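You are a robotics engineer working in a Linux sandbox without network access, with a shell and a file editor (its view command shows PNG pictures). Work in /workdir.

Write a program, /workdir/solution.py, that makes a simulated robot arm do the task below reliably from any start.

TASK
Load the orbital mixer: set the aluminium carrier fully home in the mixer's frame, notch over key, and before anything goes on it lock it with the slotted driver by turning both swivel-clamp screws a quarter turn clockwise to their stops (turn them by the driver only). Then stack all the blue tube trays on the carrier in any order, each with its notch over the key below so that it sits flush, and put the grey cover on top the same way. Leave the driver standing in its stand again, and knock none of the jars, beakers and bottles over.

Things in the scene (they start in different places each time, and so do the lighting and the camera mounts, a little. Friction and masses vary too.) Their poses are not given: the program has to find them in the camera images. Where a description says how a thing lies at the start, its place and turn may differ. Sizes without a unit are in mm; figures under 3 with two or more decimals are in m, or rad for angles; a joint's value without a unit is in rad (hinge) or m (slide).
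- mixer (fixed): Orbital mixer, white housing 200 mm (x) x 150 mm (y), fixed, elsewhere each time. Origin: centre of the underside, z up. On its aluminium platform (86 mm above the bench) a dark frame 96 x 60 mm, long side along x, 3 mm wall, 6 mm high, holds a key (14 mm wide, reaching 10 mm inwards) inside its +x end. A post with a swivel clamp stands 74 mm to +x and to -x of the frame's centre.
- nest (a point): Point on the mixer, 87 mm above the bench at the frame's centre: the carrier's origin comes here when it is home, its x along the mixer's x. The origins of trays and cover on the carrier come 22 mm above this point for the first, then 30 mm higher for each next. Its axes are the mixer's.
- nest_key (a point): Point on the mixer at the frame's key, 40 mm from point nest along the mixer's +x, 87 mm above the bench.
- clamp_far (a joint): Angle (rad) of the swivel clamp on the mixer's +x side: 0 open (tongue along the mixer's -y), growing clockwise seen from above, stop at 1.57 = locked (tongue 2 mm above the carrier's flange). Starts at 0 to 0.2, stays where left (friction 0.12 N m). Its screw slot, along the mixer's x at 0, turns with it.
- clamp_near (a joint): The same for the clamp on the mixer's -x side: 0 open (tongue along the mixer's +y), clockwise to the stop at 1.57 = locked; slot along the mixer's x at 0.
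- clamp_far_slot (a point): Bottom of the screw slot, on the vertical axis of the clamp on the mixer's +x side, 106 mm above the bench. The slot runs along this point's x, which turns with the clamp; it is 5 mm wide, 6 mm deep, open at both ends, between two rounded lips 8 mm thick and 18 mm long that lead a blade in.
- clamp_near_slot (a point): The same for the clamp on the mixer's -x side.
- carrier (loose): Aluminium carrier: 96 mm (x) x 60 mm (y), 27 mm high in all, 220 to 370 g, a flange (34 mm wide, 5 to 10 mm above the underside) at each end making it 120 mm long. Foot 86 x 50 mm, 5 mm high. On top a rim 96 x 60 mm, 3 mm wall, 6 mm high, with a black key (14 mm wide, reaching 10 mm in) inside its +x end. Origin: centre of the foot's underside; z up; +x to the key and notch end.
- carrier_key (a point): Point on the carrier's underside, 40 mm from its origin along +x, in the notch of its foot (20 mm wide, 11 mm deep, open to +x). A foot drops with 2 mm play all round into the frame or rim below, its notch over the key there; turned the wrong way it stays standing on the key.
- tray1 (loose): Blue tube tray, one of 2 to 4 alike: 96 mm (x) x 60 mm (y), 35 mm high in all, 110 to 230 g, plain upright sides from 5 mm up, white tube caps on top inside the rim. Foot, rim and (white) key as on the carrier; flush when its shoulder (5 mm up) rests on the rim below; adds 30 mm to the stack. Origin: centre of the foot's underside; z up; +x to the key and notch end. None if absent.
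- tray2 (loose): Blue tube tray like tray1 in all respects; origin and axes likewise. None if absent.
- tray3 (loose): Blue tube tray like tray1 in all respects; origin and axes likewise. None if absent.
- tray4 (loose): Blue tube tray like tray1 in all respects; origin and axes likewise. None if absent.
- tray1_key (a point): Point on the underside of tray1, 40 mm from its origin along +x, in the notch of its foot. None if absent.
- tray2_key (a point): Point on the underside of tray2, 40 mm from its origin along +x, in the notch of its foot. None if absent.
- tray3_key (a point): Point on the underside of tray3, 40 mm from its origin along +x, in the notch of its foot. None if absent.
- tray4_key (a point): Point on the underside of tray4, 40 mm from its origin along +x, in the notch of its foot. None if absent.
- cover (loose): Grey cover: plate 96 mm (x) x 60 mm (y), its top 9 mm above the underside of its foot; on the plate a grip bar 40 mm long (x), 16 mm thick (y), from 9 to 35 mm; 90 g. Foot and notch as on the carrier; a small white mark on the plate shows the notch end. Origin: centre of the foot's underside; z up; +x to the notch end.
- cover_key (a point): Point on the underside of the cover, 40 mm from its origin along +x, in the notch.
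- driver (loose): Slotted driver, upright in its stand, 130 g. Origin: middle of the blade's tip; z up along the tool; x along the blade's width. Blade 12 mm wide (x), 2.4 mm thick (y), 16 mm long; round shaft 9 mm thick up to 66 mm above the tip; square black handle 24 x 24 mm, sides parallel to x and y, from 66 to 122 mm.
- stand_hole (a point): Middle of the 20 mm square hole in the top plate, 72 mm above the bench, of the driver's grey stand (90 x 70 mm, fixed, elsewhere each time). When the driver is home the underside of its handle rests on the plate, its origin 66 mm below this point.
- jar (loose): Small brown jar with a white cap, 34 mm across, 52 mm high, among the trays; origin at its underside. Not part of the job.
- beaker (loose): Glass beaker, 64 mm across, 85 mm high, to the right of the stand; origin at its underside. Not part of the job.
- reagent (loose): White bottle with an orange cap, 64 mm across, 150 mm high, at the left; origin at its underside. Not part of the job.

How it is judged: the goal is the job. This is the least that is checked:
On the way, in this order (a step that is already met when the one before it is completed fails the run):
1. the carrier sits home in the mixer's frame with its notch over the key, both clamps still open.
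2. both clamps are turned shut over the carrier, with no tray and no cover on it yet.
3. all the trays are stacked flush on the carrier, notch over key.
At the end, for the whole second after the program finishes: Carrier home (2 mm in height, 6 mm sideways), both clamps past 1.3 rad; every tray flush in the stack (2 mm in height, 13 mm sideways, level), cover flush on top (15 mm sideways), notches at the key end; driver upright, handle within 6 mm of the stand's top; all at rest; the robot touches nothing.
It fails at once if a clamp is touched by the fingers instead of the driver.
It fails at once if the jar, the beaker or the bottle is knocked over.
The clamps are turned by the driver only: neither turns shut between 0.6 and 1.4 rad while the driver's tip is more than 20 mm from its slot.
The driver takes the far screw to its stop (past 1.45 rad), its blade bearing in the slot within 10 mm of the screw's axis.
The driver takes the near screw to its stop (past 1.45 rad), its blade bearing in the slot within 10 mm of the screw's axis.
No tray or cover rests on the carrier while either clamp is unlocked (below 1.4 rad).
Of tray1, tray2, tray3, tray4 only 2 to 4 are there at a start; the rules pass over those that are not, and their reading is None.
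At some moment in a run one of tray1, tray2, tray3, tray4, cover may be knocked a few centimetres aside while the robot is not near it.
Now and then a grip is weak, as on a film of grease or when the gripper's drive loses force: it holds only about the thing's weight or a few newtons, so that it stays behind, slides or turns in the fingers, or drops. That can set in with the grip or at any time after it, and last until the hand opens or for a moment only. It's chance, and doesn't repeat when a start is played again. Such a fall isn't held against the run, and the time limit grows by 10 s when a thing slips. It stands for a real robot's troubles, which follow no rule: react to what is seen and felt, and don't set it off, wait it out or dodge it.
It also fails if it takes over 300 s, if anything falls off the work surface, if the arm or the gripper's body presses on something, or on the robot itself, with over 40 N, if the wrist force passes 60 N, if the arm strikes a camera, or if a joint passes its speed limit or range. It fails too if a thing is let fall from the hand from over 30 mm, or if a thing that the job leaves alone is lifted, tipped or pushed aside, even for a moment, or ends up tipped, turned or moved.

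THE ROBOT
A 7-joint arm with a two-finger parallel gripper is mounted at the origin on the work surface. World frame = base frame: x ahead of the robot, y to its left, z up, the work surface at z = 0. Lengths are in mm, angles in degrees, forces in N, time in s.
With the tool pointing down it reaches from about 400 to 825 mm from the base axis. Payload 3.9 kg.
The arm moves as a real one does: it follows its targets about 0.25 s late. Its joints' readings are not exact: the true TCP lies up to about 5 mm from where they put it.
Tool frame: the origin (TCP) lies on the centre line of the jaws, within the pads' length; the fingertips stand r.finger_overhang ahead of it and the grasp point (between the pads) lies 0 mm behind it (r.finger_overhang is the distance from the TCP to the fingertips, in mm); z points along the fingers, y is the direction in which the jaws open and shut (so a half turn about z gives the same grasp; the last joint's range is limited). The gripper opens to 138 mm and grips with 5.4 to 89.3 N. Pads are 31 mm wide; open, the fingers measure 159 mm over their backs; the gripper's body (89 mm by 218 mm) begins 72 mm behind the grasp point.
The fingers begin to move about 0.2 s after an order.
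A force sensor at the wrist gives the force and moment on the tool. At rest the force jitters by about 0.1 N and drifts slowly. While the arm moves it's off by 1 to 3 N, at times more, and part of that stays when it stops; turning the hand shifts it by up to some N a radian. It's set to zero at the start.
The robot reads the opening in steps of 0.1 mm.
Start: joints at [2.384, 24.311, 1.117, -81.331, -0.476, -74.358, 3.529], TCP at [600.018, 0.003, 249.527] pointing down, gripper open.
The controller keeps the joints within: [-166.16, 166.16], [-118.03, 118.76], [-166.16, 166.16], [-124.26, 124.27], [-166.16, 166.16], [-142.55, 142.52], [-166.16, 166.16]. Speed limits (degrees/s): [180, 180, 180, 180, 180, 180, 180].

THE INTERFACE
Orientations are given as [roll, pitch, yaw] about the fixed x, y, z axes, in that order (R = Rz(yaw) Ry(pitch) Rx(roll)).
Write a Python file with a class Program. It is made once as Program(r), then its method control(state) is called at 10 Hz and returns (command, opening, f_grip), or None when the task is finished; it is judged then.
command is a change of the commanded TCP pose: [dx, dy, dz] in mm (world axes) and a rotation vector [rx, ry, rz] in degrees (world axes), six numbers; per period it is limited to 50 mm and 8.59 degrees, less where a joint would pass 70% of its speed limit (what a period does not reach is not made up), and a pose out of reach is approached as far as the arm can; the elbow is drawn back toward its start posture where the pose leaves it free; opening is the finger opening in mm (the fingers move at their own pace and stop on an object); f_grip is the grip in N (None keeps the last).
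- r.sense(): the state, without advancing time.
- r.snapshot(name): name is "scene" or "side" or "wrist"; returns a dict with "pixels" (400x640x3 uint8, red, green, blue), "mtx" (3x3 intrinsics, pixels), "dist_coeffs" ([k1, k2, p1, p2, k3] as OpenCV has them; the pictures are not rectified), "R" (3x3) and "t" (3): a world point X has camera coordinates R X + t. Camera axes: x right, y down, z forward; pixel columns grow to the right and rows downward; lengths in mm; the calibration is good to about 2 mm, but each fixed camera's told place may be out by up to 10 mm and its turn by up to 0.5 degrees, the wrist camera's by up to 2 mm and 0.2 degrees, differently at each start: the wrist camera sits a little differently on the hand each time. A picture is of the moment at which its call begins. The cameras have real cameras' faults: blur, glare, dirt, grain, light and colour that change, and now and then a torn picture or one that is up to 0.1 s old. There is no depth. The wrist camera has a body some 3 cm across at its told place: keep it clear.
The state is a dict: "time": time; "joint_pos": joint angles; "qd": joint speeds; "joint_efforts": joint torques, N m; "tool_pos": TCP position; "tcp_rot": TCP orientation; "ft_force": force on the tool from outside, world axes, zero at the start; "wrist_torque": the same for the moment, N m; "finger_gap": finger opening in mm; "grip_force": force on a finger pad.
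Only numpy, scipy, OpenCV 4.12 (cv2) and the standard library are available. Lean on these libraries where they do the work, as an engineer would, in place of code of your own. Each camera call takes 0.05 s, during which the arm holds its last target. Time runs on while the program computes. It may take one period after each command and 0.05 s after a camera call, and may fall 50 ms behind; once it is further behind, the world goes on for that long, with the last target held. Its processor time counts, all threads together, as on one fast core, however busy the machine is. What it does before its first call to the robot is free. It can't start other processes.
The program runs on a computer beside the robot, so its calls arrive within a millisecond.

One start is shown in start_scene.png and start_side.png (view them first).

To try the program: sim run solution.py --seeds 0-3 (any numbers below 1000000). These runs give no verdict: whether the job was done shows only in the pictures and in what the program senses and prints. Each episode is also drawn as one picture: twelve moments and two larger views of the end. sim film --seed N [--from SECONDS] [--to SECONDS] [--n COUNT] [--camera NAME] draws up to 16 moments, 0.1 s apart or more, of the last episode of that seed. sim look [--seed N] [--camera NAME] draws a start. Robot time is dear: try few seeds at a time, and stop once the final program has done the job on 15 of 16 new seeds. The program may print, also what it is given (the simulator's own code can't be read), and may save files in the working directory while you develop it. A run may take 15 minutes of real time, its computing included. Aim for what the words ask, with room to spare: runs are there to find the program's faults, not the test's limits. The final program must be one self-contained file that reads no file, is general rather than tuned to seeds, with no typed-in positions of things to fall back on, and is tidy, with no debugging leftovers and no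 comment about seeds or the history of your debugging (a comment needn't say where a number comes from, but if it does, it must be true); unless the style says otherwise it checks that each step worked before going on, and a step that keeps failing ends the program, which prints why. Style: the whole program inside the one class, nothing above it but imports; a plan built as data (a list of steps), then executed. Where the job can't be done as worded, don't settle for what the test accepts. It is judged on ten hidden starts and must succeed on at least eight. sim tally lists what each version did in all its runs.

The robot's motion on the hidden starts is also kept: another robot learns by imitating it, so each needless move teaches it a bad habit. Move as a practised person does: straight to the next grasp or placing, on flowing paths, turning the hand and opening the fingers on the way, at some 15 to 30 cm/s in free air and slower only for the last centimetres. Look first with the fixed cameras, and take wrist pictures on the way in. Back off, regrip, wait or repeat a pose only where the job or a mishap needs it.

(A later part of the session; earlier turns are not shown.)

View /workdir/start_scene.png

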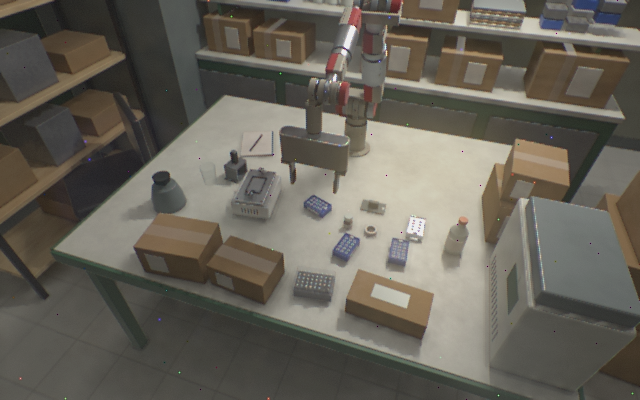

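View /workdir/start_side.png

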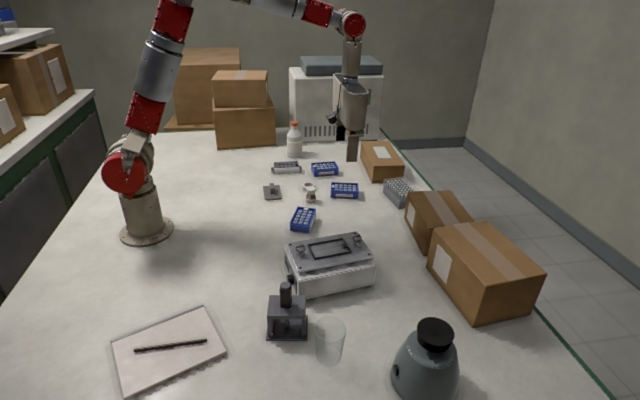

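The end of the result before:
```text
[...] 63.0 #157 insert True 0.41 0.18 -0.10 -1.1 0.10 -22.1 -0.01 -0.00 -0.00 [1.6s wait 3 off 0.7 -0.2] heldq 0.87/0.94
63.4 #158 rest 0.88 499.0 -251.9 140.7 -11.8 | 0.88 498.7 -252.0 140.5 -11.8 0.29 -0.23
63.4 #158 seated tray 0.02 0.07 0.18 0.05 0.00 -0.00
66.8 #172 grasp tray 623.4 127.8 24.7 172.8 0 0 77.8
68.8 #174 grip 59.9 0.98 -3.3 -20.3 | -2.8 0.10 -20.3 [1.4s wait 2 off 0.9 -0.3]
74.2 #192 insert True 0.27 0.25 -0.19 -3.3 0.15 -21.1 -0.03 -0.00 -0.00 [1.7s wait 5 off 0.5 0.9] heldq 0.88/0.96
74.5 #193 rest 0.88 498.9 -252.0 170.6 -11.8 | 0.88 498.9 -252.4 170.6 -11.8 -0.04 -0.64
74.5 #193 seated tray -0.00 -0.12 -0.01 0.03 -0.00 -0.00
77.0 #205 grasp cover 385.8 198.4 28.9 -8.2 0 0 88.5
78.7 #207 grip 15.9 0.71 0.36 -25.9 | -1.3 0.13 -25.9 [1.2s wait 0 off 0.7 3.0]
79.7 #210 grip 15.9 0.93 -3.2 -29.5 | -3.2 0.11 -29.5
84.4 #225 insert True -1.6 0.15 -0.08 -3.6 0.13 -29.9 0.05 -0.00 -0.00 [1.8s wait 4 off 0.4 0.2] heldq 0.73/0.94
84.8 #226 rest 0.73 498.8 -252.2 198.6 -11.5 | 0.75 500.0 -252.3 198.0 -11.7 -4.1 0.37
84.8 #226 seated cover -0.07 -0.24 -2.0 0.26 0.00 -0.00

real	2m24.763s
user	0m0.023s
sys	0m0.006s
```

```bash
cd /workdir; python3 dev/show.py 4 6 13.4 | cut -c1-150; python3 dev/show.py 4 23.5 27.6 down| cut -c1-150; python3 dev/show.py 4 43 46.2 down,held,turn; python3 dev/show.py 3 15.9 17.2 sight; python3 dev/show.py 3 52.2 54.4 sight,down; python3 dev/show.py 6 78.6 79.8 sight,down; for r in 3 5; do python3 dev/show.py $r 20 25.5 | grep turn | awk '{printf "%d:%s ",$4,$5}'; echo; done; python3 dev/pic.py 200,110,240,220 5 4:{76,77,78,79,80,81,88,92,116,119} 3:{45,47,48,49,50}
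```

View /workdir/pics/z.png

```text
6.26 #20 grip 95.73 0.88 0.06 0.00 -26.23 90.00 0.00 0.00 | 0.28 -0.34 -26.23 90.01 -0.00 -0.00
6.51 #21 held 0.90 -0.13 -0.40 -26.67 90.02 | 0.94 0.21 -0.41 -26.61 89.99 -0.01 -0.96 95.98 5.46
6.86 #22 sight carrier 0.73 102.56 458.15 390.89 -3.55 8.75 -1.79 0.78 0.49 0.52 0.74 0.32
7.11 #23 sight carrier 0.71 56.69 456.13 392.33 -5.90 10.12 2.14 3.38 0.33 0.39 0.37 0.21
7.36 #24 sight carrier 0.88 137.24 458.65 388.52 1.35 9.31 -0.54 -1.15 0.37 0.39 0.59 0.27
7.51 #24 grasp carrier 455.95 391.94 20.10 -79.88 270 0 8.09 456.13 392.33 -5.90 10.12 -0.54 0.78
7.51 #24 down -1.94 -0.44 99.02 179.90 0 0.76 -0.70 -0.94
7.61 #25 sight carrier 0.75 170.56 455.66 391.28 -4.46 10.17 5.56 3.85 0.52 0.59 0.87 0.25
7.61 #25 down -3.40 3.96 115.26 175.42 0 -1.03 1.14 -1.09
7.76 #25 down -0.80 1.03 139.99 161.92 0 -0.33 -0.89 0.33
7.86 #26 sight carrier 0.80 63.52 455.95 390.85 -3.92 10.28 5.52 3.09 0.62 0.65 0.97 0.25
7.86 #26 down -0.57 1.59 147.47 147.02 0 -0.35 -1.42 0.29
8.01 #26 down -0.86 1.75 149.06 120.02 0 -0.33 -0.86 -1.59
8.11 #27 sight carrier 0.77 160.76 455.34 390.99 -4.91 10.30 6.32 3.44 0.63 0.68 1.00 0.24
8.11 #27 down 1.54 2.96 148.91 102.46 0 0.57 -1.29 3.79
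8.26 #27 down 2.18 3.01 125.44 73.96 0 -1.13 -0.13 -0.26
8.36 #28 sight carrier 0.76 214.17 455.90 390.74 -4.17 10.29 4.97 2.29 0.46 0.56 0.78 0.25
8.36 #28 down 1.49 2.18 106.75 53.06 0 0.70 -0.65 0.09
8.51 #28 down 1.87 1.71 78.29 28.63 0 0.53 -1.07 -1.09
8.61 #28 down 2.32 1.90 61.41 16.66 0 0.46 -0.66 -0.58
8.71 #28 down 2.49 1.84 44.21 7.54 0 0.20 -0.65 -1.33
8.81 #28 down 2.75 1.79 29.70 1.40 0 0.26 -1.12 -0.52
8.91 #28 down 1.70 1.14 17.18 0.00 0 -0.08 -1.15 -1.47
9.01 #28 down 0.98 0.62 8.84 0.00 0 0.36 -1.08 -1.35
9.11 #28 down 0.63 0.35 4.33 0.00 0 0.21 -0.62 -1.13
9.61 #29 grip 95.85 0.86 -0.88 0.00 -26.17 90.00 0.00 2.26 | 1.58 -0.30 -21.09 89.79 0.02 -0.51
9.86 #30 held 0.90 1.59 -0.40 -20.95 89.62 | 0.92 2.09 -0.39 -20.62 89.62 0.02 -1.48 95.85 44.87
10.11 #31 held 0.92 1.67 -0.41 -20.80 89.64 | 0.90 2.09 -0.44 -20.45 89.53 0.02 -1.20 95.85 44.87
10.36 #32 held 0.91 1.80 -0.41 -20.33 89.65 | 0.91 2.08 -0.46 -20.01 89.53 0.02 -0.93 95.85 44.87
10.61 #33 held 0.92 1.76 -0.39 -20.26 89.65 | 0.91 2.12 -0.45 -19.90 89.54 0.02 -1.01 95.85 44.87
10.86 #34 held 0.89 1.77 -0.40 -20.17 89.67 | 0.90 2.19 -0.44 -19.73 89.55 0.02 -1.10 95.85 44.87
11.01 #34 down -1.01 28.94 72.35 60.92 0 0.60 -0.69 -3.22
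11.11 #35 held 0.91 1.72 -0.41 -20.33 89.66 | 0.90 2.10 -0.46 -19.87 89.56 0.02 -0.93 95.85 44.87
11.11 #35 down 0.20 16.56 71.59 56.27 0 -0.20 -0.84 -2.78
11.26 #35 down 3.40 1.08 66.43 42.77 0 1.15 -2.74 -3.78
11.36 #36 held 0.91 1.77 -0.40 -20.32 89.63 | 0.93 1.99 -0.45 -20.03 89.53 0.02 -0.78 95.85 44.87
11.36 #36 down 3.40 -0.19 62.13 29.59 0 -0.47 -1.41 -0.42
11.51 #36 down 1.61 3.52 44.94 14.01 0 0.12 -0.27 -3.30
11.61 #36 down -1.33 3.71 32.95 8.53 0 -0.19 0.05 -3.44
11.71 #36 down -1.76 1.06 21.66 6.53 0 -0.63 -0.92 -2.93
11.81 #36 down -0.02 -0.80 14.19 4.53 0 -0.44 -0.64 -4.21
11.91 #36 down 1.35 -2.33 9.62 2.53 0 0.51 -0.89 -3.51
12.01 #36 down 2.35 -3.44 6.40 0.53 0 0.18 -0.92 -3.56
12.11 #36 down 2.68 -3.81 3.86 -1.47 0 0.15 -0.89 -2.84
12.21 #36 down 1.92 -2.61 1.54 -3.47 0 -0.35 -0.61 -2.78
12.71 #37 rest 0.24 460.57 329.62 60.85 9.99 | 0.32 460.25 328.70 59.60 10.34 2.43 -2.31
12.86 #38 rest 0.12 462.23 328.80 65.11 7.93 | 0.16 461.86 328.52 66.34 7.97 0.35 0.41
13.01 #39 rest 0.19 464.11 329.17 64.92 6.08 | 0.20 462.72 329.14 65.14 4.28 0.19 0.49
13.16 #40 rest 0.16 464.58 328.07 65.32 8.09 | 0.21 464.37 327.60 66.67 8.78 -0.42 0.48
23.71 #73 sight platform 0.92 82.25 557.13 -230.49 1.51 2.65 -0.00 0.00 0.10 0.14 0.32 0.10
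23.96 #74 sight platform 0.87 100.97 557.13 -230.42 1.67 2.63 -0.00 0.00 0.13 0.16 0.39 0.13
24.21 #75 sight platform 0.63 117.41 556.65 -230.85 1.69 2.61 0.00 0.00 0.12 0.13 0.33 0.09
24.46 #76 sight platform 0.77 143.90 556.84 -230.74 2.02 2.43 0.00 0.00 0.09 0.12 0.26 0.07
24.71 #77 sight plate 0.68 146.38 469.22 -369.67 1.51 171.35 -0.00 0.00 0.16 0.16 0.05 0.41
24.71 #77 sight platform 0.69 146.38 556.84 -231.09 3.66 2.77 -0.00 0.00 0.09 0.15 0.23 0.08
24.96 #78 sight plate 0.80 39.66 471.66 -370.37 1.67 172.48 -0.00 -0.00 0.12 0.10 0.05 0.27
24.96 #78 sight driver 0.45 39.66 475.75 -375.88 7.67 61.10 0.00 -0.00 0.10 0.17 0.05 0.85
24.96 #78 sight platform 0.81 39.66 556.73 -231.89 3.29 2.57 0.00 0.00 0.10 0.19 0.24 0.10
25.21 #79 sight plate 0.77 39.05 471.29 -370.39 1.69 172.60 -0.00 -0.00 0.13 0.11 0.05 0.32
25.21 #79 sight driver 0.67 39.05 462.49 -370.46 7.67 80.66 0.00 -0.00 0.10 0.10 0.05 0.89
25.21 #79 sight platform 0.59 39.05 556.66 -232.22 2.93 2.64 0.00 0.00 0.12 0.17 0.26 0.12
25.21 #79 grasp driver 475.75 -370.46 99.67 -28.90 0 0 27.07 475.75 -370.46 7.67 -28.90 0.00 -0.00
25.46 #80 sight plate 0.74 78.67 472.53 -370.58 2.02 172.30 -0.00 -0.00 0.13 0.11 0.05 0.31
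25.46 #80 sight driver 0.43 78.67 462.95 -370.13 7.69 72.76 -0.00 -0.00 0.12 0.16 0.05 1.61
25.46 #80 sight platform 0.60 78.67 557.15 -232.22 2.69 2.52 -0.00 -0.00 0.18 0.21 0.35 0.13
27.51 #81 grip 26.29 0.46 -0.05 0.00 -92.26 0.00 0.00 0.00 | 0.23 0.01 -92.26 0.01 -0.00 -0.00
43.16 #110 sight plate 0.26 71.95 471.75 -369.67 2.02 170.46 -0.00 0.00 4.00 0.15 0.05 0.39
43.16 #110 sight platform 0.96 71.95 557.10 -230.81 2.78 2.53 0.00 0.00 0.14 0.10 0.47 0.08
43.41 #111 sight plate 0.35 198.64 471.77 -369.60 2.23 170.75 -0.00 0.00 4.00 0.14 0.05 0.41
43.41 #111 sight platform 0.95 198.64 557.14 -230.82 2.82 2.53 0.00 0.00 0.14 0.11 0.45 0.09
43.66 #112 sight plate 0.37 255.69 471.90 -369.88 2.23 172.09 -0.00 -0.00 0.79 0.14 0.05 0.42
43.66 #112 sight platform 0.90 255.69 557.11 -230.92 2.45 2.56 0.00 -0.00 0.16 0.13 0.43 0.10
43.91 #113 sight plate 0.52 277.12 470.00 -370.13 2.23 172.47 -0.00 -0.00 0.58 0.11 0.05 0.33
43.91 #113 sight platform 0.97 277.12 556.74 -230.97 3.02 2.57 0.00 -0.00 0.36 0.21 0.64 0.10
44.16 #114 sight plate 0.65 268.26 469.05 -370.19 2.23 172.54 -0.00 -0.00 0.21 0.11 0.05 0.34
44.16 #114 sight platform 0.82 268.26 556.20 -231.52 3.60 2.91 0.00 0.00 0.35 0.28 0.67 0.12
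44.41 #115 sight plate 0.75 262.03 468.62 -369.95 2.23 172.39 -0.00 -0.00 0.13 0.11 0.05 0.31
44.41 #115 sight platform 0.70 262.03 556.43 -231.67 3.76 2.75 -0.00 0.00 0.32 0.31 0.66 0.13
44.66 #116 sight plate 0.74 254.20 471.48 -370.16 2.25 171.54 -0.00 -0.00 0.14 0.16 0.05 0.41
44.66 #116 sight platform 0.69 254.20 556.86 -231.46 3.37 2.52 -0.00 0.00 0.18 0.24 0.44 0.13
44.91 #117 sight platform 0.72 204.77 556.77 -231.47 3.14 2.57 -0.00 0.00 0.10 0.17 0.28 0.08
45.16 #118 sight platform 0.81 184.51 556.65 -231.44 2.78 2.59 0.00 0.00 0.11 0.22 0.32 0.08
46.11 #119 insert True 65.46 3.49 2.24 -0.05 0.09 -92.26 0.01 -0.00 -0.01
15.97 #47 grip 23.81 0.54 -0.17 0.00 -92.24 0.00 0.00 0.00 | 0.36 0.03 -92.24 0.00 0.00 -0.00
16.12 #48 held 0.55 0.36 0.04 -92.24 -0.00 | 0.59 0.36 0.04 -95.04 0.01 0.00 -0.00 23.93 12.38
16.87 #49 held 0.09 0.36 0.06 -92.25 -0.00 | 0.71 0.36 0.05 -93.55 0.00 0.00 -0.00 23.81 45.00
16.92 #50 grip 23.81 0.63 0.36 0.05 -93.55 0.00 0.00 -0.00 | 0.42 0.04 -93.55 -0.00 0.00 -0.00
17.17 #51 held 0.63 0.42 0.04 -93.54 -0.00 | 0.72 0.42 0.04 -93.26 -0.00 0.00 -0.00 23.81 45.00
52.27 #137 grip 59.89 0.89 0.00 0.00 -22.26 0.00 0.00 0.00 | -0.14 -0.08 -22.26 0.03 -0.00 0.00
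52.42 #138 held 0.89 -0.34 -0.07 -22.74 0.08 | 0.89 -0.46 -0.07 -22.87 0.08 0.11 0.00 59.89 45.00
52.57 #139 held 0.89 -0.36 -0.07 -22.80 0.05 | 0.89 -0.43 -0.07 -22.85 0.07 0.08 0.00 59.89 45.00
52.72 #140 held 0.87 -0.33 -0.08 -26.46 0.07 | 0.87 -0.49 -0.07 -26.62 0.10 0.16 0.00 59.77 45.00
54.27 #141 held 0.87 0.22 -0.09 -26.14 0.11 | 0.87 0.05 -0.08 -26.25 0.12 0.23 0.00 59.77 44.99
54.32 #142 grip 59.89 0.87 0.22 -0.09 -26.14 0.11 0.00 0.00 | 0.24 -0.09 -26.14 0.14 0.00 0.00
78.70 #207 grip 15.87 0.71 0.36 0.00 -25.94 0.00 0.00 0.00 | -1.30 0.13 -25.94 0.06 0.00 -0.00
78.85 #208 held 0.93 -1.90 0.20 -29.93 0.09 | 0.93 -1.81 0.20 -30.32 0.09 -0.66 -0.00 15.87 44.97
79.60 #209 held 0.93 -3.25 0.11 -29.50 0.03 | 0.93 -3.47 0.14 -31.00 0.05 -0.88 -0.00 15.75 44.99
79.65 #210 grip 15.87 0.93 -3.25 0.11 -29.50 0.03 -0.00 -0.00 | -3.19 0.11 -29.50 0.03 -0.00 -0.00
5:-0.01 6:0.00 7:0.01 11:0.01 16:0.02 21:0.02 27:0.11 34:0.13 40:0.13 47:0.13 53:0.13 60:0.12 66:0.11 73:0.12 79:0.11 86:0.11 92:0.11 98:0.08 103:0.09 107:0.08 110:0.07 112:0.06 115:0.09 117:0.14 119:0.16 122:0.12 124:0.17 126:0.21 128:0.19 
5:-0.01 6:-0.00 8:0.00 11:-0.00 16:0.01 22:-0.00 28:0.04 34:0.12 40:0.12 47:0.13 53:0.13 60:0.13 66:0.11 73:0.13 79:0.12 86:0.12 92:0.12 98:0.12 103:0.12 107:0.12 110:0.11 113:0.12 115:0.12 117:0.14 120:0.20 122:0.17 124:0.24 126:0.27
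```

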